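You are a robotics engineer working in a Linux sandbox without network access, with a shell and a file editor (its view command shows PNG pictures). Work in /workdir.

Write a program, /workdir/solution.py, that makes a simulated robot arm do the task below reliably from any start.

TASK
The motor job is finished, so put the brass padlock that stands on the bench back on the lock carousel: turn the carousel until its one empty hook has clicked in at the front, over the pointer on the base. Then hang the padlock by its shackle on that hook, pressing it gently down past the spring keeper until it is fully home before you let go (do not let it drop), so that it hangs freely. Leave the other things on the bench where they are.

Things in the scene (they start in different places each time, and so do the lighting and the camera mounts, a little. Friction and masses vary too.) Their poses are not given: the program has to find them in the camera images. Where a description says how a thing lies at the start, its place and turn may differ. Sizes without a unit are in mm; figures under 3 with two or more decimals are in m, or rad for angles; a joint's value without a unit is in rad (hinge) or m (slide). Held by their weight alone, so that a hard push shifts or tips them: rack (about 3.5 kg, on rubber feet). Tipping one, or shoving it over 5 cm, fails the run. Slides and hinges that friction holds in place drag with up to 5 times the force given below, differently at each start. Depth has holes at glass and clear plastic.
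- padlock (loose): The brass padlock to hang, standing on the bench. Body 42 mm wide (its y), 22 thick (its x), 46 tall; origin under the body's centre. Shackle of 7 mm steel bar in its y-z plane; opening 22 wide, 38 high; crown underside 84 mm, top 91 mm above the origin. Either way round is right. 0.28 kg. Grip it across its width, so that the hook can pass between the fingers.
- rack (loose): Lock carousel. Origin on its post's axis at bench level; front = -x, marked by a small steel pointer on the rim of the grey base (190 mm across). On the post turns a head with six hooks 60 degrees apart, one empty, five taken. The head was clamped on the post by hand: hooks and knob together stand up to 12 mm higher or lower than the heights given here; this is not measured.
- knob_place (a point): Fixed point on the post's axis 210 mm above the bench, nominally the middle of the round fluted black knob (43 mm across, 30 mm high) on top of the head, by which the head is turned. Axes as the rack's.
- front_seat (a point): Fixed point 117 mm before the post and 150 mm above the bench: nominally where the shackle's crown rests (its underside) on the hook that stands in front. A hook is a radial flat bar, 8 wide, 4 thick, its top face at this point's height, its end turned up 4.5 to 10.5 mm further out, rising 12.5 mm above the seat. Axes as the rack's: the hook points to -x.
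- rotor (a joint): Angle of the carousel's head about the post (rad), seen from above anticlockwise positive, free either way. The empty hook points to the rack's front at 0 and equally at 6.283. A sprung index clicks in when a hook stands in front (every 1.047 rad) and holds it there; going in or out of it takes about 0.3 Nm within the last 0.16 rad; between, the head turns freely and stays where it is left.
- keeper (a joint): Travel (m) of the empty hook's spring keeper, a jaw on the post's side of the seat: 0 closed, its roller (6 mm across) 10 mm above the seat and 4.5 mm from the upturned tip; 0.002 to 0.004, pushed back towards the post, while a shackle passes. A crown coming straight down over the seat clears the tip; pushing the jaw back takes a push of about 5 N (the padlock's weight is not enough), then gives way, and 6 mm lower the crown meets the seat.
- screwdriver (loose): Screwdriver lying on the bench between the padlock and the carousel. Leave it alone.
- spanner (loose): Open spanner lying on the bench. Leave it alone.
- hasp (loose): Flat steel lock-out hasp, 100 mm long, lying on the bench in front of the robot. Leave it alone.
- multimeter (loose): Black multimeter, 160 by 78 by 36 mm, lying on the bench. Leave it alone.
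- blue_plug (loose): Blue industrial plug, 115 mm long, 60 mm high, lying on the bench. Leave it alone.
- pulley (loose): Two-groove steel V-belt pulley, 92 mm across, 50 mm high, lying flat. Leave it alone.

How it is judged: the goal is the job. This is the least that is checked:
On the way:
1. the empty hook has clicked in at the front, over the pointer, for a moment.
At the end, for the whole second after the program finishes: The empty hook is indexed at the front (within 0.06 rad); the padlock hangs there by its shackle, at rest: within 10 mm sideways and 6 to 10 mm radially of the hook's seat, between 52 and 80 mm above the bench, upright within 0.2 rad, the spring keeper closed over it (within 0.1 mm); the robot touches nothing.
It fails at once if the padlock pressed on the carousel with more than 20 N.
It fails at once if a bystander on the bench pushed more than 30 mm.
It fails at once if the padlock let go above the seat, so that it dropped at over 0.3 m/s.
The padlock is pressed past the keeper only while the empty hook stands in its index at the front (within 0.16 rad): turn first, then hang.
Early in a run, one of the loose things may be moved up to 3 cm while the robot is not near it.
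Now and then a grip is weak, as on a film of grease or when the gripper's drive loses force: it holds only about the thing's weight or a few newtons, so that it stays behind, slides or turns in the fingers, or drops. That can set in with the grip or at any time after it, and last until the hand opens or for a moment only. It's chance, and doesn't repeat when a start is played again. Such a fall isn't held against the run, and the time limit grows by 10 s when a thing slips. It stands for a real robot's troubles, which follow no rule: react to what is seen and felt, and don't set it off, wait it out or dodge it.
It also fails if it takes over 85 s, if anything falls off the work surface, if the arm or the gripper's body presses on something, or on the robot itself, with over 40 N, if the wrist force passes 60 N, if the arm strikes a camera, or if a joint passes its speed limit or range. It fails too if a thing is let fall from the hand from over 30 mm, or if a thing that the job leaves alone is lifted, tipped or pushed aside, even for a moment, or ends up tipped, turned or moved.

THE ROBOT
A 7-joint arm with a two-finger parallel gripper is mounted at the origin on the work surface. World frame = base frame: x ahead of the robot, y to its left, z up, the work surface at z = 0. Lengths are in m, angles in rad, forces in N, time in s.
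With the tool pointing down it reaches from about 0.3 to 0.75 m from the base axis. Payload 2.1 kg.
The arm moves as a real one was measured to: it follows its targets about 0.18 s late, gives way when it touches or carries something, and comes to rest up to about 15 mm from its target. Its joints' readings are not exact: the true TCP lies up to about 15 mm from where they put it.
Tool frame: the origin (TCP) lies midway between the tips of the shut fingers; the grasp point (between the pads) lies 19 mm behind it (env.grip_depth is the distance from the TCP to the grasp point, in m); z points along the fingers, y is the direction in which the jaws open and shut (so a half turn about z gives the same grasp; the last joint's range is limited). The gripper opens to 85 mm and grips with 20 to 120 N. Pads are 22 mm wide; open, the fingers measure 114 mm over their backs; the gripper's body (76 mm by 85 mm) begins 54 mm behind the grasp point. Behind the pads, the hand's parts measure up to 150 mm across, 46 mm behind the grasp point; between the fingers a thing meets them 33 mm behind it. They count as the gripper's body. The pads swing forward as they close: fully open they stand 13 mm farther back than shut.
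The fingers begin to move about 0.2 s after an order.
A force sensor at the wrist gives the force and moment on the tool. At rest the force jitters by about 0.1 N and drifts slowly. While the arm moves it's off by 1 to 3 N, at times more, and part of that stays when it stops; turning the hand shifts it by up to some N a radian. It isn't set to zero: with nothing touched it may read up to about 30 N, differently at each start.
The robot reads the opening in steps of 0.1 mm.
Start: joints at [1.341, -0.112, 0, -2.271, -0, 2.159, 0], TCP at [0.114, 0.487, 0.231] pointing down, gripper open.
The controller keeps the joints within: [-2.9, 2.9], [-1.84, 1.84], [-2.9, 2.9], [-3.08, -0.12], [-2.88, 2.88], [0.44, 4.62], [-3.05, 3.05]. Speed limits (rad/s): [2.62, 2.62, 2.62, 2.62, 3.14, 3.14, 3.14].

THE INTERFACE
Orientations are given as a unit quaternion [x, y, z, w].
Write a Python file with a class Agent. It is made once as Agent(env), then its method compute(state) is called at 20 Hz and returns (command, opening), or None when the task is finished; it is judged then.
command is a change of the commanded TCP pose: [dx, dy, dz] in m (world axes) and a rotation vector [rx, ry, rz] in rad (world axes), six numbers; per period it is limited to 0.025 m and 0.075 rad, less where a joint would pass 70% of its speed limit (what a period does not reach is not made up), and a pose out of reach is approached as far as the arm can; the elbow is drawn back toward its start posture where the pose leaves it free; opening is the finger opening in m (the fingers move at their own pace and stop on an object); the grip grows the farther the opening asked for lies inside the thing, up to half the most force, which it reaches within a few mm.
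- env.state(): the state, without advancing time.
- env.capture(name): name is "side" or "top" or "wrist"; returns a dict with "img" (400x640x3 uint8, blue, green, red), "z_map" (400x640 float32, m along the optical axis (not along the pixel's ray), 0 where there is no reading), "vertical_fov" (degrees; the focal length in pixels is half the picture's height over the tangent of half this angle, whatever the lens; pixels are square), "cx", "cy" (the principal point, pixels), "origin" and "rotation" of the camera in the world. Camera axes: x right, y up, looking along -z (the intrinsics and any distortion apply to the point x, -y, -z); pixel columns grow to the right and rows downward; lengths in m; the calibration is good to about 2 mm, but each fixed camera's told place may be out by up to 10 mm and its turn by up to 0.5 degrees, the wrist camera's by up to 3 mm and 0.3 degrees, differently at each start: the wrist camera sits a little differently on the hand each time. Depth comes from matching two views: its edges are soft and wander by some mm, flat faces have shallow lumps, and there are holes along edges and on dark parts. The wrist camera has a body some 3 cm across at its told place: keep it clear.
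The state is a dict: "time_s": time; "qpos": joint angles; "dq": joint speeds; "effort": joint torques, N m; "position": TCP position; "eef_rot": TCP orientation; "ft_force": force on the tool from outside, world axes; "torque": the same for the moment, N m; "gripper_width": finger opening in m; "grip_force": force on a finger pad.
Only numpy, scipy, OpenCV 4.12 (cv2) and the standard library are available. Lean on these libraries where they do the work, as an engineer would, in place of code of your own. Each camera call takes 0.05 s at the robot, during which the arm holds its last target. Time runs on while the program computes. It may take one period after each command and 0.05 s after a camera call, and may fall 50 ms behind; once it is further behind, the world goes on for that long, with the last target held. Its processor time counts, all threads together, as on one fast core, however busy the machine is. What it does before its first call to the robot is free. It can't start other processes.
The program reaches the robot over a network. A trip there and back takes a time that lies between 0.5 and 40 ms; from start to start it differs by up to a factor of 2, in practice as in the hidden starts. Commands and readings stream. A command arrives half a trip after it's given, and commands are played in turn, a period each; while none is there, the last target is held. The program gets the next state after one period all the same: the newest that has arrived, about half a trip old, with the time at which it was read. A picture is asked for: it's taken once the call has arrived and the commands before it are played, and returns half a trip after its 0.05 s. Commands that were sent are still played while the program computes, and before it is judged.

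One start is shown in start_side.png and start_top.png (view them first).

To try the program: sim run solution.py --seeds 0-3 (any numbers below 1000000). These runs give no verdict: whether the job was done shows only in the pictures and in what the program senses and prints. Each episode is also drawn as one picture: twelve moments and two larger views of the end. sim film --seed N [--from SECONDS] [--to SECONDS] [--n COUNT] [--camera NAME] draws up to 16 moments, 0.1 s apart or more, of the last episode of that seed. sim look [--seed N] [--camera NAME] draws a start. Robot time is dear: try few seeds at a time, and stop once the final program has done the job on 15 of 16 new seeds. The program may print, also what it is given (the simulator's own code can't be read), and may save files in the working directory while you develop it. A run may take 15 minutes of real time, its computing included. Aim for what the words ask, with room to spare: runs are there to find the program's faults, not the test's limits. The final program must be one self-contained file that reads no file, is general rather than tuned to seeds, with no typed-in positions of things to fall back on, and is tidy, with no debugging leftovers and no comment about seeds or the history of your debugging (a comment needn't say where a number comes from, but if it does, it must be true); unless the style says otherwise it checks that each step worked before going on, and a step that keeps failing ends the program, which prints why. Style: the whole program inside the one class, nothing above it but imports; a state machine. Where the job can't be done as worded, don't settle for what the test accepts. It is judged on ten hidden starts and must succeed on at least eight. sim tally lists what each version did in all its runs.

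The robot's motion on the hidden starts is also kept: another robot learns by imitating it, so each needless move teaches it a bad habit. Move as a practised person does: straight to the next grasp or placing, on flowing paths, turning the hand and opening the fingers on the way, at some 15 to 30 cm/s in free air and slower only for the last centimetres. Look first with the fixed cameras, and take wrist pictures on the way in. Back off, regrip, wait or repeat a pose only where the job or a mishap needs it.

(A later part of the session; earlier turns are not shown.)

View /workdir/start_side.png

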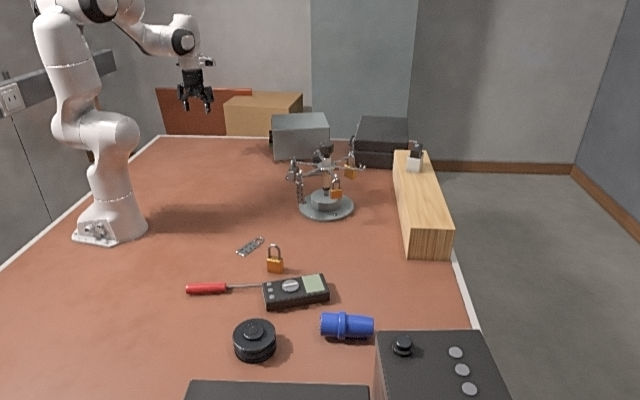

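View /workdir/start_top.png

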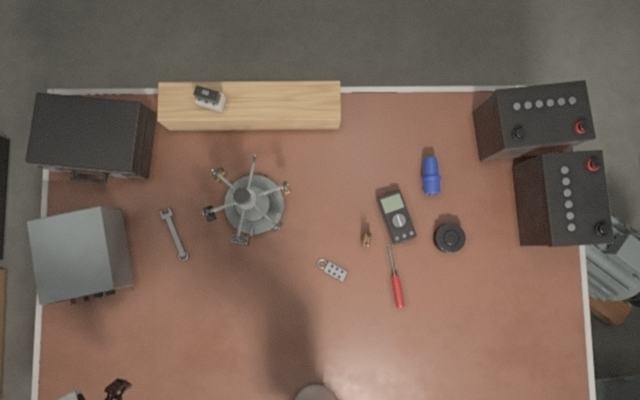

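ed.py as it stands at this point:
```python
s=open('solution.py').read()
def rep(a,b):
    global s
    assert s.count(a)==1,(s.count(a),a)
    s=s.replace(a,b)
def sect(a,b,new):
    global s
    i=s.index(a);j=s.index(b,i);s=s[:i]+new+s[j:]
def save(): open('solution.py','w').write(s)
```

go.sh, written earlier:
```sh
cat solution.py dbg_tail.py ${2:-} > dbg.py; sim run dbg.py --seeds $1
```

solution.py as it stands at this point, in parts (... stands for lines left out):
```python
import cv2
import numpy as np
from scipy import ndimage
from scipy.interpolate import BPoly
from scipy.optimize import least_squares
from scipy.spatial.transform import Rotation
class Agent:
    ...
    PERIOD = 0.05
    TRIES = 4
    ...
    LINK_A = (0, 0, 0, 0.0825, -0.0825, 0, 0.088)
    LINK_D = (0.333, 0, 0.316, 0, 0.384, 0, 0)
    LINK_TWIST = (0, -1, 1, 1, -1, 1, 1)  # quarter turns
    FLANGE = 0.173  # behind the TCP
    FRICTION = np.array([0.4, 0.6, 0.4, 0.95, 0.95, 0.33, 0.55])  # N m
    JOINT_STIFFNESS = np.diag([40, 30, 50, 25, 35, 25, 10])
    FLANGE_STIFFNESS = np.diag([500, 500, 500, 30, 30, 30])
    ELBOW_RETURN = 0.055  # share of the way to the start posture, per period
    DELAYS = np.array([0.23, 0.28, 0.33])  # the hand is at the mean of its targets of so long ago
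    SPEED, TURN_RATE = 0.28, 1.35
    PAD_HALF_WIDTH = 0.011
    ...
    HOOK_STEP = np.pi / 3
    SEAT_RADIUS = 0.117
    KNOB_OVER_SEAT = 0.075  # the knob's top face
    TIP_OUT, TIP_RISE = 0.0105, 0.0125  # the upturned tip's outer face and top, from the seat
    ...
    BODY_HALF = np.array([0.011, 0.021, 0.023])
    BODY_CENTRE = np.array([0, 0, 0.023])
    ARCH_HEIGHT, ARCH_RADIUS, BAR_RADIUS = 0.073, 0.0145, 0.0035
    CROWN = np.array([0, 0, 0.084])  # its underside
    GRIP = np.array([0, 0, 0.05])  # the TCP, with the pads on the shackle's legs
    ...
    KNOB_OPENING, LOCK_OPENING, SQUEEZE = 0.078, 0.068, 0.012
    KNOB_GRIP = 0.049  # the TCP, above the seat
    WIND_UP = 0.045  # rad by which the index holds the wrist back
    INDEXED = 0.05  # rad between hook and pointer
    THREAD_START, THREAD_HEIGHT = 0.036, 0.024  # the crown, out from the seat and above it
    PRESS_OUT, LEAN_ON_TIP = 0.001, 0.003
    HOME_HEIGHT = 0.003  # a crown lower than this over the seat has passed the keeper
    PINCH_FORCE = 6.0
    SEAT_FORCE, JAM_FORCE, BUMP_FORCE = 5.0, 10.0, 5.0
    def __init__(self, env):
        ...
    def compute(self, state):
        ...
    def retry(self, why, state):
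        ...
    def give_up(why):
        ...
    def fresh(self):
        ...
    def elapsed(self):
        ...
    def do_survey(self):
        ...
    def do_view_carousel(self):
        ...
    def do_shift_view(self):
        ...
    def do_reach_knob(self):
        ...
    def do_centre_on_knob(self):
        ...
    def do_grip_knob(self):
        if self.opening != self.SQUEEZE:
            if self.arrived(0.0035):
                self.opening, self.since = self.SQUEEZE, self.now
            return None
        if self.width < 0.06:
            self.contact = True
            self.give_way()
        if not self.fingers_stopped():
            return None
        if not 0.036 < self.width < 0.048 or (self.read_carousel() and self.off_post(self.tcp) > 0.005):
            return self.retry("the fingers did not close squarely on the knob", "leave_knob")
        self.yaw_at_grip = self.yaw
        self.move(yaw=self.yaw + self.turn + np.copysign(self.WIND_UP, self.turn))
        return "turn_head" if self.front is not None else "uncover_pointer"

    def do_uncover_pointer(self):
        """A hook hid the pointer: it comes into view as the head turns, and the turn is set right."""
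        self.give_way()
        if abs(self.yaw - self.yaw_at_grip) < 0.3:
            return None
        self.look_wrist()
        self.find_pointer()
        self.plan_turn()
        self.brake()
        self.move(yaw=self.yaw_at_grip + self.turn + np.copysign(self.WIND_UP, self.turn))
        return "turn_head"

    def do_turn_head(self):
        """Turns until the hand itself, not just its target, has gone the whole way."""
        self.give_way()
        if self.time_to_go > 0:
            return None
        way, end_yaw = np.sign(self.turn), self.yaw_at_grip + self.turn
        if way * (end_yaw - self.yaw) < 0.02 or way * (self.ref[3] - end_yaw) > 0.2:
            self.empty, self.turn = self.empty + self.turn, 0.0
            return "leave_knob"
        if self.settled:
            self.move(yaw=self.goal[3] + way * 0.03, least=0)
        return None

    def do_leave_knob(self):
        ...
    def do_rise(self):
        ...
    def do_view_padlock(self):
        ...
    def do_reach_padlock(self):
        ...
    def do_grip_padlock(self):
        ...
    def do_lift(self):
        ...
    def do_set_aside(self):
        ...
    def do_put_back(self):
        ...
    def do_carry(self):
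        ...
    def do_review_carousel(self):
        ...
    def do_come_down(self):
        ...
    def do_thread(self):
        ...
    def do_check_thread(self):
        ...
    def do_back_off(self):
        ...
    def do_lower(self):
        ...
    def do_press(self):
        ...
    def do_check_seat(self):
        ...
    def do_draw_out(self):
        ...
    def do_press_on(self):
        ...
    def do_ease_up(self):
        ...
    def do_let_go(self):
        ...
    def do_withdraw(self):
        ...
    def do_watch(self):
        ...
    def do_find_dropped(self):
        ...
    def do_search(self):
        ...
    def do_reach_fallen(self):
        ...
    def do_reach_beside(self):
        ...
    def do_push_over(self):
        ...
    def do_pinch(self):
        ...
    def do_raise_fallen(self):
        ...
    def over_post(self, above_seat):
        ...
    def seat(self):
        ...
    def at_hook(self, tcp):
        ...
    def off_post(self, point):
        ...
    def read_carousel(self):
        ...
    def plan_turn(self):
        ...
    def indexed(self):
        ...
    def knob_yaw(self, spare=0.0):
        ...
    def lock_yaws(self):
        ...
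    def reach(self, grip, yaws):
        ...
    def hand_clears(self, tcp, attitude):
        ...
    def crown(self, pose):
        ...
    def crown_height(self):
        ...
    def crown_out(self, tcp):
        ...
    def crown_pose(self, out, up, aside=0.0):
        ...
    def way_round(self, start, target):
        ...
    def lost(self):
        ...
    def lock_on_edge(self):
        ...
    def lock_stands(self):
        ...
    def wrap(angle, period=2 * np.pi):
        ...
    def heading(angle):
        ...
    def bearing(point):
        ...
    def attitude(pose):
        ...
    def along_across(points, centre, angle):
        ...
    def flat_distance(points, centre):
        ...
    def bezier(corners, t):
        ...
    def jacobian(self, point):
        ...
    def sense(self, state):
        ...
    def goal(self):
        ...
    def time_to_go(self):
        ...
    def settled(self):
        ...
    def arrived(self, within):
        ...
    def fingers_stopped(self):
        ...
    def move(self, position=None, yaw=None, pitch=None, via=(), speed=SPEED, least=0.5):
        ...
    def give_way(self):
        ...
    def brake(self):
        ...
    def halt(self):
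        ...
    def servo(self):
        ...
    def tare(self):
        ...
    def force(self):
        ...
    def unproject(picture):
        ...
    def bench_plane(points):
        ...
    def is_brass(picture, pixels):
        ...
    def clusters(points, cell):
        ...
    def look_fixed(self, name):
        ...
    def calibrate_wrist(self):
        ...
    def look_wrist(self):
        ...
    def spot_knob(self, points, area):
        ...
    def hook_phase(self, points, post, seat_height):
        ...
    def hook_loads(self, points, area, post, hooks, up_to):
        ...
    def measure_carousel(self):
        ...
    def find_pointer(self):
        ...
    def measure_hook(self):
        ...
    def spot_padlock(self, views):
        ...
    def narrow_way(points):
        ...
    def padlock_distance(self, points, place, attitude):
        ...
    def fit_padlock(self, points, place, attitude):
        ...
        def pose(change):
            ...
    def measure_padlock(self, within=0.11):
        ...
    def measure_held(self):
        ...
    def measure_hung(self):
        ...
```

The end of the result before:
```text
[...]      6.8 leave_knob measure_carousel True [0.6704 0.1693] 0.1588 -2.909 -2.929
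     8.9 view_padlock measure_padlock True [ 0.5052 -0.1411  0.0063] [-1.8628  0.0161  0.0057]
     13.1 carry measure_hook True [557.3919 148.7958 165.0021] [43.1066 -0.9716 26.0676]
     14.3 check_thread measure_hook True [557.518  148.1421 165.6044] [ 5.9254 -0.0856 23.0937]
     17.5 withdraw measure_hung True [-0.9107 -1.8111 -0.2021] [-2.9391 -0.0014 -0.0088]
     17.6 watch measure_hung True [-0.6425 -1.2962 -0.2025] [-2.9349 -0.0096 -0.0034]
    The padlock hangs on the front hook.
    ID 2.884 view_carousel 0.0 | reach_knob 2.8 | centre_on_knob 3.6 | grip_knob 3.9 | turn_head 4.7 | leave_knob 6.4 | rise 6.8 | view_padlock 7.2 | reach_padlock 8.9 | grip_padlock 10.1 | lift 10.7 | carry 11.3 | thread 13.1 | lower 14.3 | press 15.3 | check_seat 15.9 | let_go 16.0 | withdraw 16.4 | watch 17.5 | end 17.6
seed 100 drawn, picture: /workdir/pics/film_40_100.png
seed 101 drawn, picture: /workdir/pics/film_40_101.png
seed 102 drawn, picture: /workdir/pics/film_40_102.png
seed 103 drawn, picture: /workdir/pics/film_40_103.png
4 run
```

```bash
cd /workdir && cat > yw.py <<'E'
import pickle,sys,numpy as np
from scipy.spatial.transform import Rotation as R
sys.path.insert(0,'.')
for i in sys.argv[1:]:
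    log,pics,v=pickle.load(open(f'd/r{i}.pkl','rb'))
    p=[p for p in pics if p['state']=='grip_knob'][-1]; q=[p for p in pics if p['state']=='leave_knob'][-1]
    y0=q['vars']['yaw_at_grip']; print(i,'planned turn',p['vars']['turn'])
    L=[l for l in log if l['state'] in('turn_head','leave_knob','rise')]
    k=[j for j,l in enumerate(L) if l['state']=='leave_knob'][0]
    for l in L[k-12:k+12]:
        print('  %.2f %s yaw-end %.3f ref-end %.3f tz %.3f w %.4f'%(l['time_s'],l['state'],R.from_quat(l['eef_rot']).as_euler('ZYX')[0]-y0-p['vars']['turn'],l['ref'][3]-y0-p['vars']['turn'],l['torque'][2]-L[-1]['torque'][2],l['gripper_width']))
E
python3 yw.py 14.364 12.732 12.348 2.884
```

View /workdir/pics/film_40_100.png

```text
14.364 planned turn 2.712513131998656
  7.27 turn_head yaw-end -0.240 ref-end 0.022 tz -0.100 w 0.0413
  7.32 turn_head yaw-end -0.188 ref-end 0.035 tz -0.100 w 0.0413
  7.37 turn_head yaw-end -0.142 ref-end 0.042 tz -0.472 w 0.0413
  7.42 turn_head yaw-end -0.110 ref-end 0.045 tz -0.548 w 0.0413
  7.47 turn_head yaw-end -0.081 ref-end 0.045 tz -0.351 w 0.0413
  7.52 turn_head yaw-end -0.056 ref-end 0.045 tz -0.205 w 0.0413
  7.57 turn_head yaw-end -0.036 ref-end 0.045 tz -0.099 w 0.0413
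  7.62 turn_head yaw-end -0.022 ref-end 0.046 tz -0.091 w 0.0413
  7.67 turn_head yaw-end -0.012 ref-end 0.052 tz -0.097 w 0.0413
  7.72 turn_head yaw-end -0.005 ref-end 0.063 tz -0.105 w 0.0413
  7.77 turn_head yaw-end -0.000 ref-end 0.072 tz -0.136 w 0.0413
  7.82 turn_head yaw-end 0.004 ref-end 0.075 tz -0.199 w 0.0413
  7.87 leave_knob yaw-end 0.009 ref-end 0.075 tz -0.263 w 0.0413
  7.92 leave_knob yaw-end 0.015 ref-end 0.075 tz -0.324 w 0.0413
  7.97 leave_knob yaw-end 0.019 ref-end 0.075 tz -0.377 w 0.0413
  8.02 leave_knob yaw-end 0.022 ref-end 0.075 tz -0.402 w 0.0413
  8.07 leave_knob yaw-end 0.024 ref-end 0.075 tz -0.417 w 0.0413
  8.12 leave_knob yaw-end 0.026 ref-end 0.075 tz -0.009 w 0.0438
  8.17 leave_knob yaw-end 0.031 ref-end 0.075 tz 0.000 w 0.0508
  8.22 leave_knob yaw-end 0.036 ref-end 0.075 tz -0.003 w 0.0581
  8.27 rise yaw-end 0.039 ref-end 0.075 tz 0.004 w 0.0654
  8.39 rise yaw-end 0.042 ref-end 0.075 tz -0.005 w 0.0779
  8.44 rise yaw-end 0.043 ref-end 0.075 tz 0.002 w 0.0780
  8.49 rise yaw-end 0.049 ref-end 0.075 tz -0.004 w 0.0780
12.732 planned turn 1.2090123557192634
  6.25 turn_head yaw-end -0.222 ref-end 0.031 tz -0.267 w 0.0413
  6.30 turn_head yaw-end -0.171 ref-end 0.043 tz -0.249 w 0.0413
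  6.35 turn_head yaw-end -0.128 ref-end 0.049 tz -0.738 w 0.0413
  6.40 turn_head yaw-end -0.097 ref-end 0.051 tz -0.657 w 0.0413
  6.45 turn_head yaw-end -0.070 ref-end 0.051 tz -0.440 w 0.0413
  6.50 turn_head yaw-end -0.047 ref-end 0.051 tz -0.282 w 0.0413
  6.55 turn_head yaw-end -0.028 ref-end 0.051 tz -0.193 w 0.0413
  6.60 turn_head yaw-end -0.014 ref-end 0.052 tz -0.133 w 0.0413
  6.65 turn_head yaw-end -0.004 ref-end 0.059 tz -0.121 w 0.0413
  6.70 turn_head yaw-end 0.002 ref-end 0.070 tz -0.121 w 0.0413
  6.75 turn_head yaw-end 0.007 ref-end 0.078 tz -0.134 w 0.0413
  6.80 turn_head yaw-end 0.011 ref-end 0.081 tz -0.157 w 0.0413
  6.85 leave_knob yaw-end 0.016 ref-end 0.081 tz -0.233 w 0.0413
  6.90 leave_knob yaw-end 0.022 ref-end 0.081 tz -0.302 w 0.0413
  6.95 leave_knob yaw-end 0.027 ref-end 0.081 tz -0.348 w 0.0413
  7.00 leave_knob yaw-end 0.029 ref-end 0.081 tz -0.372 w 0.0413
  7.05 leave_knob yaw-end 0.031 ref-end 0.081 tz -0.400 w 0.0413
  7.10 leave_knob yaw-end 0.032 ref-end 0.081 tz -0.045 w 0.0438
  7.15 leave_knob yaw-end 0.037 ref-end 0.081 tz -0.020 w 0.0508
  7.20 leave_knob yaw-end 0.042 ref-end 0.081 tz -0.016 w 0.0581
  7.25 rise yaw-end 0.045 ref-end 0.081 tz -0.021 w 0.0654
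  7.38 rise yaw-end 0.049 ref-end 0.081 tz -0.004 w 0.0780
  7.43 rise yaw-end 0.050 ref-end 0.081 tz -0.008 w 0.0780
  7.48 rise yaw-end 0.055 ref-end 0.081 tz -0.003 w 0.0780
12.348 planned turn -2.9798960117488003
  7.03 turn_head yaw-end 0.240 ref-end -0.026 tz 0.057 w 0.0415
  7.08 turn_head yaw-end 0.188 ref-end -0.039 tz 0.037 w 0.0415
  7.13 turn_head yaw-end 0.143 ref-end -0.045 tz 0.461 w 0.0415
  7.18 turn_head yaw-end 0.113 ref-end -0.048 tz 0.596 w 0.0415
  7.23 turn_head yaw-end 0.085 ref-end -0.048 tz 0.405 w 0.0415
  7.28 turn_head yaw-end 0.062 ref-end -0.048 tz 0.221 w 0.0415
  7.33 turn_head yaw-end 0.042 ref-end -0.048 tz 0.147 w 0.0415
  7.38 turn_head yaw-end 0.028 ref-end -0.049 tz 0.069 w 0.0415
  7.43 turn_head yaw-end 0.017 ref-end -0.055 tz 0.041 w 0.0415
  7.48 turn_head yaw-end 0.009 ref-end -0.066 tz 0.030 w 0.0415
  7.53 turn_head yaw-end 0.004 ref-end -0.075 tz 0.049 w 0.0415
  7.58 turn_head yaw-end -0.002 ref-end -0.078 tz 0.072 w 0.0415
  7.63 leave_knob yaw-end -0.008 ref-end -0.078 tz 0.169 w 0.0415
  7.68 leave_knob yaw-end -0.014 ref-end -0.078 tz 0.252 w 0.0415
  7.73 leave_knob yaw-end -0.018 ref-end -0.078 tz 0.325 w 0.0415
  7.78 leave_knob yaw-end -0.021 ref-end -0.078 tz 0.365 w 0.0415
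  7.83 leave_knob yaw-end -0.023 ref-end -0.078 tz 0.394 w 0.0415
  7.88 leave_knob yaw-end -0.025 ref-end -0.078 tz -0.006 w 0.0438
  7.93 leave_knob yaw-end -0.030 ref-end -0.078 tz -0.010 w 0.0510
  7.98 leave_knob yaw-end -0.035 ref-end -0.078 tz -0.006 w 0.0582
  8.03 rise yaw-end -0.038 ref-end -0.078 tz -0.005 w 0.0655
  8.16 rise yaw-end -0.042 ref-end -0.078 tz -0.004 w 0.0779
  8.21 rise yaw-end -0.044 ref-end -0.078 tz -0.008 w 0.0780
  8.26 rise yaw-end -0.049 ref-end -0.078 tz -0.006 w 0.0780
2.884 planned turn -1.324465197198636
  5.80 turn_head yaw-end 0.631 ref-end 0.245 tz 0.139 w 0.0413
  5.85 turn_head yaw-end 0.564 ref-end 0.183 tz 0.141 w 0.0413
  5.90 turn_head yaw-end 0.497 ref-end 0.127 tz 0.151 w 0.0413
  5.95 turn_head yaw-end 0.430 ref-end 0.078 tz 0.146 w 0.0413
  6.00 turn_head yaw-end 0.363 ref-end 0.037 tz 0.137 w 0.0413
  6.05 turn_head yaw-end 0.299 ref-end 0.005 tz 0.127 w 0.0413
  6.10 turn_head yaw-end 0.239 ref-end -0.018 tz 0.119 w 0.0413
  6.15 turn_head yaw-end 0.184 ref-end -0.034 tz 0.101 w 0.0413
  6.20 turn_head yaw-end 0.135 ref-end -0.042 tz 0.375 w 0.0413
  6.25 turn_head yaw-end 0.100 ref-end -0.046 tz 0.652 w 0.0413
  6.30 turn_head yaw-end 0.068 ref-end -0.047 tz 0.378 w 0.0413
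  6.35 turn_head yaw-end 0.040 ref-end -0.047 tz 0.194 w 0.0413
  6.40 leave_knob yaw-end 0.017 ref-end -0.047 tz 0.074 w 0.0413
  6.45 leave_knob yaw-end -0.001 ref-end -0.047 tz 0.067 w 0.0413
  6.50 leave_knob yaw-end -0.013 ref-end -0.047 tz 0.108 w 0.0413
  6.55 leave_knob yaw-end -0.020 ref-end -0.047 tz 0.214 w 0.0413
  6.60 leave_knob yaw-end -0.024 ref-end -0.047 tz 0.254 w 0.0413
  6.65 leave_knob yaw-end -0.027 ref-end -0.047 tz 0.099 w 0.0428
  6.70 leave_knob yaw-end -0.031 ref-end -0.047 tz -0.027 w 0.0497
  6.75 leave_knob yaw-end -0.036 ref-end -0.047 tz -0.017 w 0.0569
  6.80 rise yaw-end -0.039 ref-end -0.047 tz -0.014 w 0.0642
  6.93 rise yaw-end -0.043 ref-end -0.047 tz -0.010 w 0.0779
  6.98 rise yaw-end -0.044 ref-end -0.047 tz -0.008 w 0.0780
  7.03 rise yaw-end -0.044 ref-end -0.047 tz -0.009 w 0.0780
```

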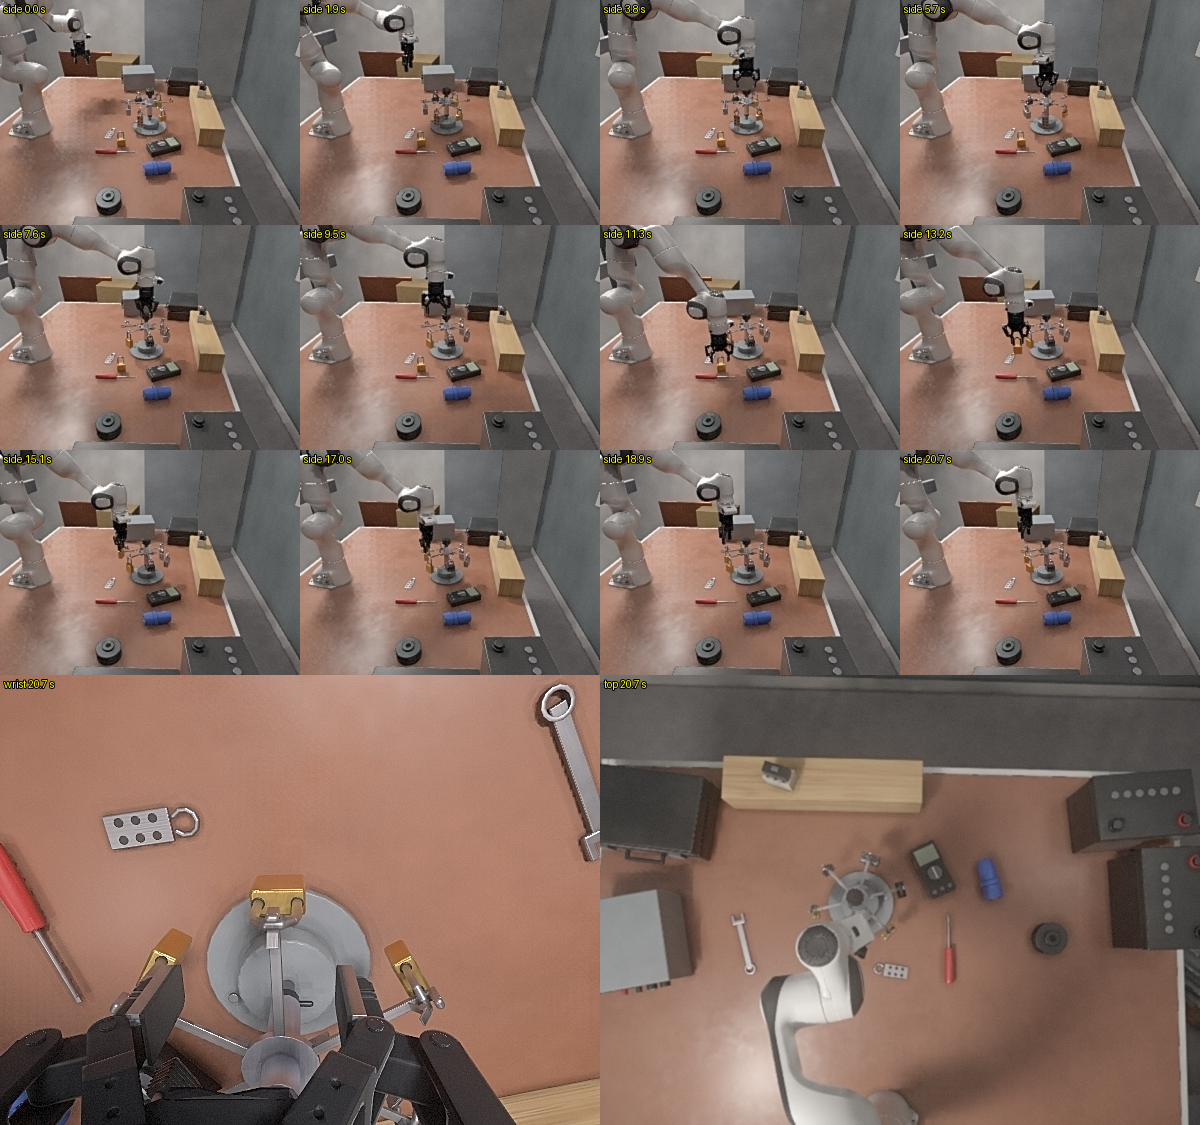

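```bash
cd /workdir && python3 - <<'E'
from ed import *
rep('''        self.give_way()
        if self.time_to_go > 0:
            return None
        way, end_yaw = np.sign(self.turn), self.yaw_at_grip + self.turn
        if way * (end_yaw - self.yaw) < 0.02 or way * (self.ref[3] - end_yaw) > 0.2:
            self.empty, self.turn = self.empty + self.turn, 0.0
            return "leave_knob"
        if self.settled:
            self.move(yaw=self.goal[3] + way * 0.03, least=0)
''','''        self.give_way()
        way, end_yaw = np.sign(self.turn), self.yaw_at_grip + self.turn
        if way * (end_yaw - self.yaw) < 0.03 or way * (self.ref[3] - end_yaw) > 0.2:
            self.empty, self.turn = self.empty + self.turn, 0.0
            return "leave_knob"
        if self.now - self.moved_at > 0.3:
            self.move(yaw=self.goal[3] + way * 0.03, least=0)
''')
save()
E
grep -n "def do_turn_head" -A12 solution.py; bash go.sh 104-107 | grep -v -e measure_held -e spot_pad
```

```text
194:    def do_turn_head(self):
195-        """Turns until the hand itself, not just its target, has gone the whole way."""
196-        self.give_way()
197-        way, end_yaw = np.sign(self.turn), self.yaw_at_grip + self.turn
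198-        if way * (end_yaw - self.yaw) < 0.03 or way * (self.ref[3] - end_yaw) > 0.2:
199-            self.empty, self.turn = self.empty + self.turn, 0.0
200-            return "leave_knob"
201-        if self.now - self.moved_at > 0.3:
202-            self.move(yaw=self.goal[3] + way * 0.03, least=0)
203-        return None
204-
205-    def do_leave_knob(self):
206-        self.opening = self.KNOB_OPENING
seed 104: ran (22.06 s)
  peaks (forces smoothed over 0.04 s; joint_speed as a share of its limit): {'wrist_N': 11.93, 'joint_speed': 0.44}
  printed:
     2.4 view_carousel measure_carousel True [0.6042 0.2777] 0.147 2.939 0.9544
     3.2 reach_knob measure_carousel True [0.5975 0.2561] 0.1471 2.939 0.9524
    Trying again: the carousel has been moved
     3.9 reach_knob measure_carousel True [0.5975 0.2564] 0.147 2.939 0.9595
     4.2 centre_on_knob measure_carousel True [0.5977 0.2565] 0.147 2.944 0.9586
     5.0 grip_knob measure_carousel True [0.5978 0.2568] 0.147 2.949 0.9638
     7.6 leave_knob measure_carousel True [0.598  0.2551] 0.1471 2.929 2.965
     10.7 view_padlock measure_padlock True [ 0.4441 -0.3526  0.0073] [ 2.7822 -0.0022  0.0107]
     16.2 carry measure_hook True [483.9817 281.9971 154.5029] [39.7026  4.5435 22.7224]
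     17.4 check_thread measure_hook True [484.0478 281.2076 155.135 ] [ 6.305   1.2272 22.4315]
     20.5 withdraw measure_hung True [-0.5538  0.8822 -0.3907] [ 3.0212 -0.017   0.003 ]
     20.7 watch measure_hung True [-0.6509  1.0163 -0.5632] [ 3.0306 -0.0032  0.01  ]
    The padlock hangs on the front hook.
    ID 2.376 view_carousel 0.0 | reach_knob 2.4 | centre_on_knob 3.9 | grip_knob 4.2 | turn_head 5.0 | leave_knob 7.2 | rise 7.6 | view_padlock 8.0 | reach_padlock 10.7 | grip_padlock 11.9 | lift 12.5 | carry 13.1 | thread 16.2 | lower 17.4 | press 18.3 | check_seat 18.9 | let_go 19.0 | withdraw 19.4 | watch 20.5 | end 20.7
seed 105: ran (20.33 s)
  peaks (forces smoothed over 0.04 s; joint_speed as a share of its limit): {'wrist_N': 7.05, 'joint_speed': 0.45}
  printed:
     2.5 view_carousel measure_carousel True [0.552 0.146] 0.1475 -3.1241 -1.3243
     3.3 reach_knob measure_carousel True [0.5512 0.1448] 0.1475 -3.1291 -1.3214
     3.6 centre_on_knob measure_carousel True [0.5517 0.1451] 0.1476 -3.1291 -1.322
     4.4 grip_knob measure_carousel True [0.5512 0.1451] 0.1476 -3.1241 -1.3197
     6.8 leave_knob measure_carousel True [0.5509 0.1465] 0.1476 -3.1091 -3.1383
     9.4 view_padlock measure_padlock True [ 0.5851 -0.3553  0.0081] [-2.9316 -0.0051 -0.0068]
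     14.5 carry measure_hook True [435.084  151.1818 153.9986] [42.6917  7.5496 22.571 ]
     15.7 check_thread measure_hook True [435.3393 150.3594 154.4938] [ 5.1235  0.8992 21.912 ]
     18.8 withdraw measure_hung True [-1.1612 -1.4968 -0.3136] [ 3.1312 -0.0063 -0.009 ]
     18.9 watch measure_hung True [-1.0385 -1.122  -0.1663] [3.1235 0.0005 0.0042]
    The padlock hangs on the front hook.
    ID 5.116 view_carousel 0.0 | reach_knob 2.5 | centre_on_knob 3.3 | grip_knob 3.6 | turn_head 4.4 | leave_knob 6.5 | rise 6.8 | view_padlock 7.2 | reach_padlock 9.4 | grip_padlock 10.6 | lift 11.2 | carry 11.8 | thread 14.5 | lower 15.7 | press 16.6 | check_seat 17.3 | let_go 17.3 | withdraw 17.8 | watch 18.8 | end 18.9
seed 106: ran (22.57 s)
  peaks (forces smoothed over 0.04 s; joint_speed as a share of its limit): {'wrist_N': 8.6, 'joint_speed': 0.44}
  printed:
     2.6 view_carousel measure_carousel True [0.5823 0.1909] 0.1614 3.1341 -1.6649
     3.3 reach_knob measure_carousel True [0.5826 0.1901] 0.1615 3.1341 -1.6635
     3.7 centre_on_knob measure_carousel True [0.5829 0.1904] 0.1614 3.1341 -1.6619
    Trying again: the fingers did not close squarely on the knob
     5.0 leave_knob measure_carousel True [0.5891 0.1664] 0.1615 3.1241 -1.6622
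    Trying again: the empty hook has not clicked in at the front
     5.7 reach_knob measure_carousel True [0.5886 0.1663] 0.1615 3.1241 -1.6607
     6.0 centre_on_knob measure_carousel True [0.5889 0.1661] 0.1616 3.1241 -1.6617
     7.1 grip_knob measure_carousel True [0.5887 0.1661] 0.1615 3.1241 -1.6604
     9.3 leave_knob measure_carousel True [0.5879 0.1672] 0.1615 3.1391 3.1102
     11.7 view_padlock measure_padlock True [ 0.515  -0.2766  0.0074] [-2.0245 -0.0005  0.0095]
     16.6 carry measure_hook True [472.3454 175.339  168.2483] [41.3006  5.1254 27.1514]
     17.9 check_thread measure_hook True [472.6595 174.6463 168.949 ] [ 5.2249  1.6741 22.7305]
     21.0 withdraw measure_hung True [-1.3752 -0.7735 -0.5895] [3.0998 0.0029 0.0096]
     21.2 watch measure_hung True [-1.2999 -0.9503 -0.6737] [3.1014 0.0082 0.0133]
    The padlock hangs on the front hook.
    ID 1.185 view_carousel 0.0 | reach_knob 2.6 | centre_on_knob 3.3 | grip_knob 3.7 | leave_knob 4.5 | reach_knob 5.0 | centre_on_knob 5.7 | grip_knob 6.0 | turn_head 7.1 | leave_knob 8.9 | rise 9.3 | view_padlock 9.7 | reach_padlock 11.7 | grip_padlock 12.9 | lift 13.5 | carry 14.2 | thread 16.6 | lower 17.9 | press 18.8 | check_seat 19.5 | let_go 19.5 | withdraw 19.9 | watch 21.0 | end 21.2
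seed 107: ran (20.05 s)
  peaks (forces smoothed over 0.04 s; joint_speed as a share of its limit): {'wrist_N': 7.01, 'joint_speed': 0.42}
  printed:
     2.8 view_carousel measure_carousel True [0.6293 0.1406] 0.1494 None -1.7822
     3.5 reach_knob measure_carousel True [0.6297 0.1395] 0.1496 -2.994 -1.7809
     4.0 centre_on_knob measure_carousel True [0.6299 0.1398] 0.1496 -2.984 -1.779
     4.7 grip_knob measure_carousel True [0.6299 0.1397] 0.1496 -2.989 -1.7794
     6.8 leave_knob measure_carousel True [0.629  0.1407] 0.1496 -2.984 -3.0106
     9.2 view_padlock measure_padlock True [ 0.5555 -0.3148  0.0066] [-0.9727 -0.0098 -0.0075]
     14.1 carry measure_hook True [514.3245 131.2798 155.6772] [43.353   1.8698 25.3629]
     15.3 check_thread measure_hook True [514.5348 129.7987 155.9121] [ 6.0165  0.3097 22.4975]
     18.5 withdraw measure_hung True [-0.8762 -1.4936  0.1121] [-3.0109 -0.0097  0.004 ]
     18.6 watch measure_hung True [-1.0926 -1.2256 -0.0573] [-3.0179 -0.0027  0.0165]
    The padlock hangs on the front hook.
    ID 0.961 view_carousel 0.0 | reach_knob 2.8 | centre_on_knob 3.5 | grip_knob 4.0 | turn_head 4.7 | leave_knob 6.4 | rise 6.8 | view_padlock 7.2 | reach_padlock 9.2 | grip_padlock 10.5 | lift 11.1 | carry 11.7 | thread 14.1 | lower 15.3 | press 16.3 | check_seat 16.9 | let_go 17.0 | withdraw 17.4 | watch 18.5 | end 18.6
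seed 104 drawn, picture: /workdir/pics/film_44_104.png
seed 105 drawn, picture: /workdir/pics/film_44_105.png
seed 106 drawn, picture: /workdir/pics/film_44_106.png
seed 107 drawn, picture: /workdir/pics/film_44_107.png
4 run
```

```bash
cd /workdir && python3 - <<'E'
import pickle,numpy as np
np.set_printoptions(precision=3,suppress=True)
for i in ['2.376','1.185']:
    log,pics,v=pickle.load(open(f'd/r{i}.pkl','rb'))
    f0=log[0]['ft_force']
    print(i)
    for l in log:
        f=l['ft_force']-f0
        if np.linalg.norm(f)>6.5: print(' %.2f'%l['time_s'],l['state'],f,l['position'],'%.4f'%l['gripper_width'])
E
```

View /workdir/pics/film_44_104.png

```text
2.376
 18.93 check_seat [-3.806 -2.085  7.973] [0.486 0.282 0.123] 0.0334
1.185
 4.27 grip_knob [ 6.487 -2.423  1.566] [0.587 0.192 0.218] 0.0481
 4.32 grip_knob [ 7.732 -1.619  2.259] [0.591 0.19  0.219] 0.0403
 4.37 grip_knob [6.217 0.463 5.264] [0.594 0.189 0.22 ] 0.0329
 8.19 turn_head [ 4.828  2.191 -3.973] [0.59  0.167 0.218] 0.0412
 8.29 turn_head [ 5.857  0.971 -4.394] [0.59  0.167 0.218] 0.0412
 8.34 turn_head [ 5.65   1.412 -4.467] [0.59  0.167 0.218] 0.0412
 8.39 turn_head [ 5.151  0.882 -4.241] [0.59  0.167 0.218] 0.0412
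 8.44 turn_head [ 5.74   1.092 -3.761] [0.59  0.167 0.218] 0.0412
 8.49 turn_head [ 5.312  0.721 -4.505] [0.59  0.167 0.218] 0.0412
 8.54 turn_head [ 4.887  0.51  -4.862] [0.59  0.167 0.218] 0.0412
 8.59 turn_head [ 5.335 -0.432 -4.49 ] [0.59  0.167 0.218] 0.0412
 8.64 turn_head [ 5.826  0.096 -4.699] [0.59  0.167 0.218] 0.0412
 8.69 turn_head [ 5.098  0.397 -4.31 ] [0.59  0.167 0.218] 0.0412
 9.14 leave_knob [ 5.915 -0.262 -7.316] [0.59  0.167 0.218] 0.0426
 19.46 check_seat [-0.606 -1.901  7.418] [0.471 0.175 0.133] 0.0338
 19.51 let_go [ 1.23  -2.814  7.548] [0.471 0.175 0.133] 0.0338
```

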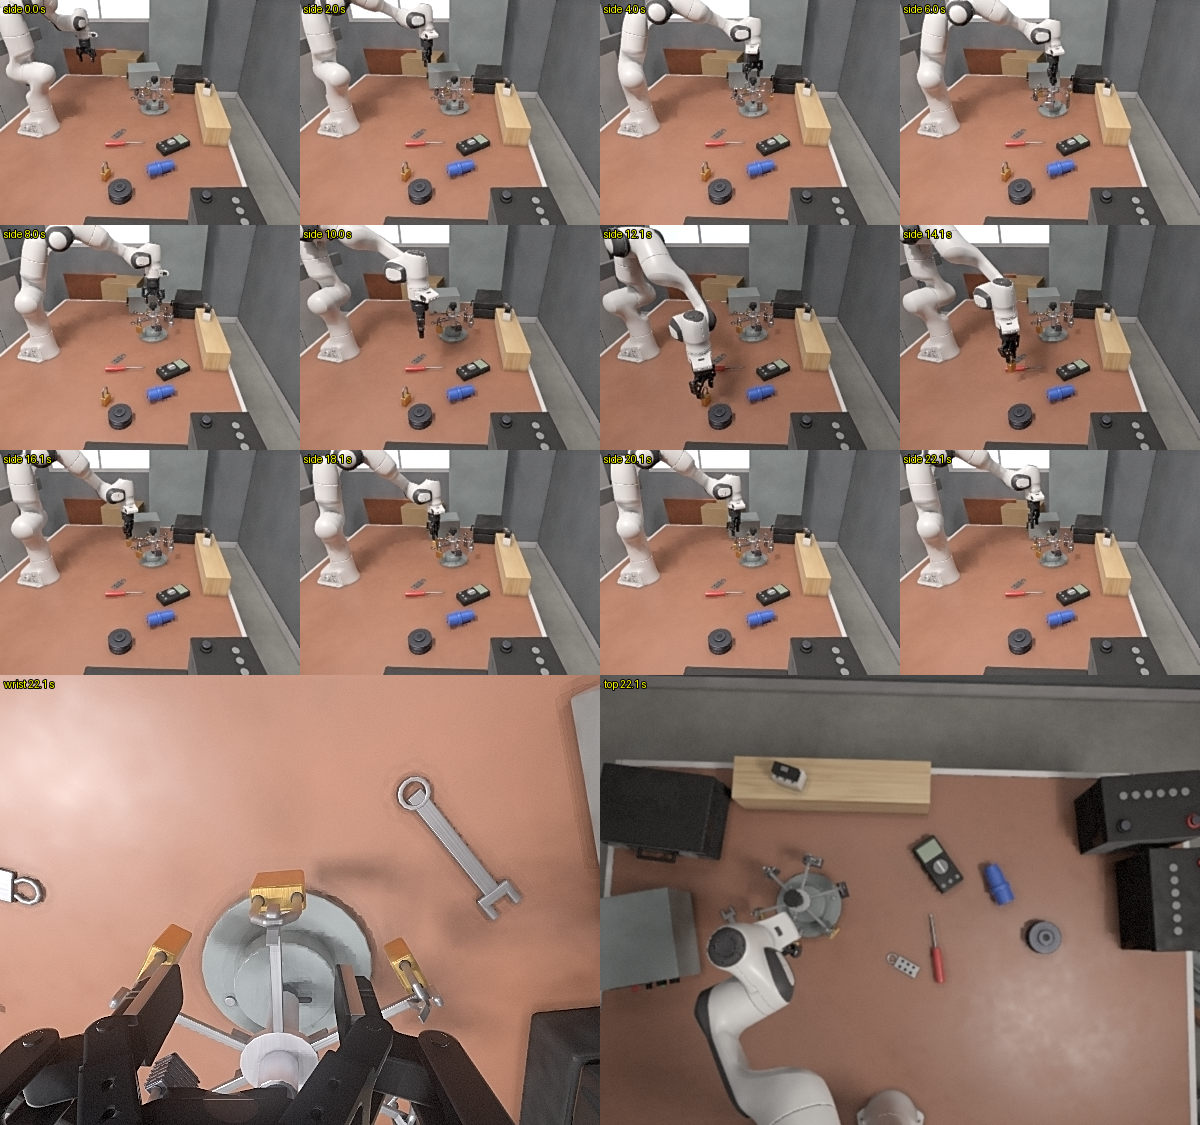

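```bash
cd /workdir && python3 yw.py 2.376 5.116 0.961 | awk 'NR%25==1 || (NR%25>8 && NR%25<21)'
```

```text
2.376 planned turn 1.9853529913013865
  6.96 turn_head yaw-end -0.203 ref-end 0.051 tz -0.078 w 0.0413
  7.01 turn_head yaw-end -0.149 ref-end 0.064 tz -0.343 w 0.0413
  7.06 turn_head yaw-end -0.109 ref-end 0.072 tz -0.657 w 0.0413
  7.11 turn_head yaw-end -0.071 ref-end 0.074 tz -0.348 w 0.0413
  7.16 turn_head yaw-end -0.037 ref-end 0.075 tz -0.150 w 0.0413
  7.21 leave_knob yaw-end -0.008 ref-end 0.075 tz -0.046 w 0.0413
  7.26 leave_knob yaw-end 0.013 ref-end 0.075 tz -0.320 w 0.0413
  7.31 leave_knob yaw-end 0.024 ref-end 0.075 tz -0.500 w 0.0413
  7.36 leave_knob yaw-end 0.029 ref-end 0.075 tz -0.595 w 0.0413
  7.41 leave_knob yaw-end 0.033 ref-end 0.075 tz -0.640 w 0.0413
  7.46 leave_knob yaw-end 0.034 ref-end 0.075 tz -0.277 w 0.0426
  7.51 leave_knob yaw-end 0.043 ref-end 0.075 tz 0.003 w 0.0495
5.116 planned turn -1.8070625642714724
  6.20 turn_head yaw-end 0.187 ref-end -0.057 tz 0.093 w 0.0412
  6.25 turn_head yaw-end 0.140 ref-end -0.067 tz 0.793 w 0.0412
  6.30 turn_head yaw-end 0.106 ref-end -0.071 tz 0.551 w 0.0412
  6.35 turn_head yaw-end 0.072 ref-end -0.072 tz 0.331 w 0.0412
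  6.40 turn_head yaw-end 0.043 ref-end -0.072 tz 0.157 w 0.0412
  6.45 leave_knob yaw-end 0.020 ref-end -0.072 tz 0.067 w 0.0412
  6.50 leave_knob yaw-end 0.002 ref-end -0.072 tz 0.119 w 0.0412
  6.55 leave_knob yaw-end -0.008 ref-end -0.072 tz 0.312 w 0.0412
  6.60 leave_knob yaw-end -0.013 ref-end -0.072 tz 0.376 w 0.0412
  6.65 leave_knob yaw-end -0.016 ref-end -0.072 tz 0.428 w 0.0412
  6.70 leave_knob yaw-end -0.018 ref-end -0.072 tz -0.005 w 0.0437
  6.75 leave_knob yaw-end -0.024 ref-end -0.072 tz 0.009 w 0.0508
0.961 planned turn -1.2050176774831343
  6.13 turn_head yaw-end 0.186 ref-end -0.064 tz 0.214 w 0.0413
  6.18 turn_head yaw-end 0.135 ref-end -0.074 tz 0.618 w 0.0413
  6.23 turn_head yaw-end 0.098 ref-end -0.078 tz 0.644 w 0.0413
  6.28 turn_head yaw-end 0.062 ref-end -0.080 tz 0.399 w 0.0413
  6.33 turn_head yaw-end 0.031 ref-end -0.080 tz 0.192 w 0.0413
  6.38 leave_knob yaw-end 0.005 ref-end -0.080 tz 0.148 w 0.0413
  6.43 leave_knob yaw-end -0.014 ref-end -0.080 tz 0.241 w 0.0413
  6.48 leave_knob yaw-end -0.025 ref-end -0.080 tz 0.432 w 0.0413
  6.53 leave_knob yaw-end -0.031 ref-end -0.080 tz 0.521 w 0.0413
  6.58 leave_knob yaw-end -0.034 ref-end -0.080 tz 0.559 w 0.0413
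  6.63 leave_knob yaw-end -0.035 ref-end -0.080 tz 0.545 w 0.0420
  6.68 leave_knob yaw-end -0.041 ref-end -0.080 tz 0.022 w 0.0485
```

```bash
cd /workdir && python3 - <<'E'
from ed import *
rep("        if self.now - self.moved_at > 0.3:\n","        if self.settled and self.now - self.moved_at > 0.3:\n")
save()
E
cat > fk.py <<'E'
_A=Agent
class Agent(_A):
    _n=0
    def find_pointer(s):
        if s.state in('uncover_pointer','leave_knob'): super().find_pointer(); print('pointer',s.state,s.front)
    def measure_padlock(s,*a,**k):
        s._n+=1
        return s._n>1 and super().measure_padlock(*a,**k)
E
bash go.sh 107 fk.py | grep -v -e measure_held
```

```text
seed 107: ran (24.12 s)
  peaks (forces smoothed over 0.04 s; joint_speed as a share of its limit): {'wrist_N': 6.59, 'joint_speed': 0.42}
  printed:
     0.0 survey spot_padlock True [ 0.5461 -0.2973  0.    ] [-0.9458  0.      0.    ]
     2.8 view_carousel measure_carousel True [0.6293 0.1406] 0.1494 None -1.7822
     3.5 reach_knob measure_carousel True [0.6297 0.1395] 0.1496 None -1.7809
     4.0 centre_on_knob measure_carousel True [0.6299 0.1398] 0.1496 None -1.779
     4.7 grip_knob measure_carousel True [0.6299 0.1397] 0.1496 None -1.7794
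    pointer uncover_pointer -2.9890165714119368
    pointer leave_knob -2.9840140353393414
     6.9 leave_knob measure_carousel True [0.6291 0.1407] 0.1496 -2.984 -2.9988
    Trying again: the padlock is not where it was seen
     11.6 search spot_padlock True [ 0.5477 -0.3176  0.    ] [-1.0401  0.      0.    ]
     13.4 view_padlock measure_padlock True [ 0.5557 -0.3133  0.0067] [-0.9691 -0.0008  0.0176]
     18.1 carry measure_hook True [514.6398 129.8662 155.2873] [42.9067  1.0327 27.2678]
     19.4 check_thread measure_hook True [514.7309 128.4345 155.8059] [ 5.6568 -0.7479 23.0109]
     22.6 withdraw measure_hung True [-0.7399 -1.306   0.2089] [-3.0056 -0.0069  0.0045]
     22.7 watch measure_hung True [-0.7181 -1.7437  0.1588] [-3.0039 -0.0067 -0.0103]
    The padlock hangs on the front hook.
    ID 0.961 view_carousel 0.0 | reach_knob 2.8 | centre_on_knob 3.5 | grip_knob 4.0 | uncover_pointer 4.7 | turn_head 5.6 | leave_knob 6.5 | rise 6.9 | view_padlock 7.3 | search 9.4 | view_padlock 11.6 | reach_padlock 13.4 | grip_padlock 14.6 | lift 15.2 | carry 15.7 | thread 18.1 | lower 19.4 | press 20.3 | check_seat 21.0 | let_go 21.0 | withdraw 21.5 | watch 22.6 | end 22.7
seed 107 drawn, picture: /workdir/pics/film_45_107.png
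1 run
```

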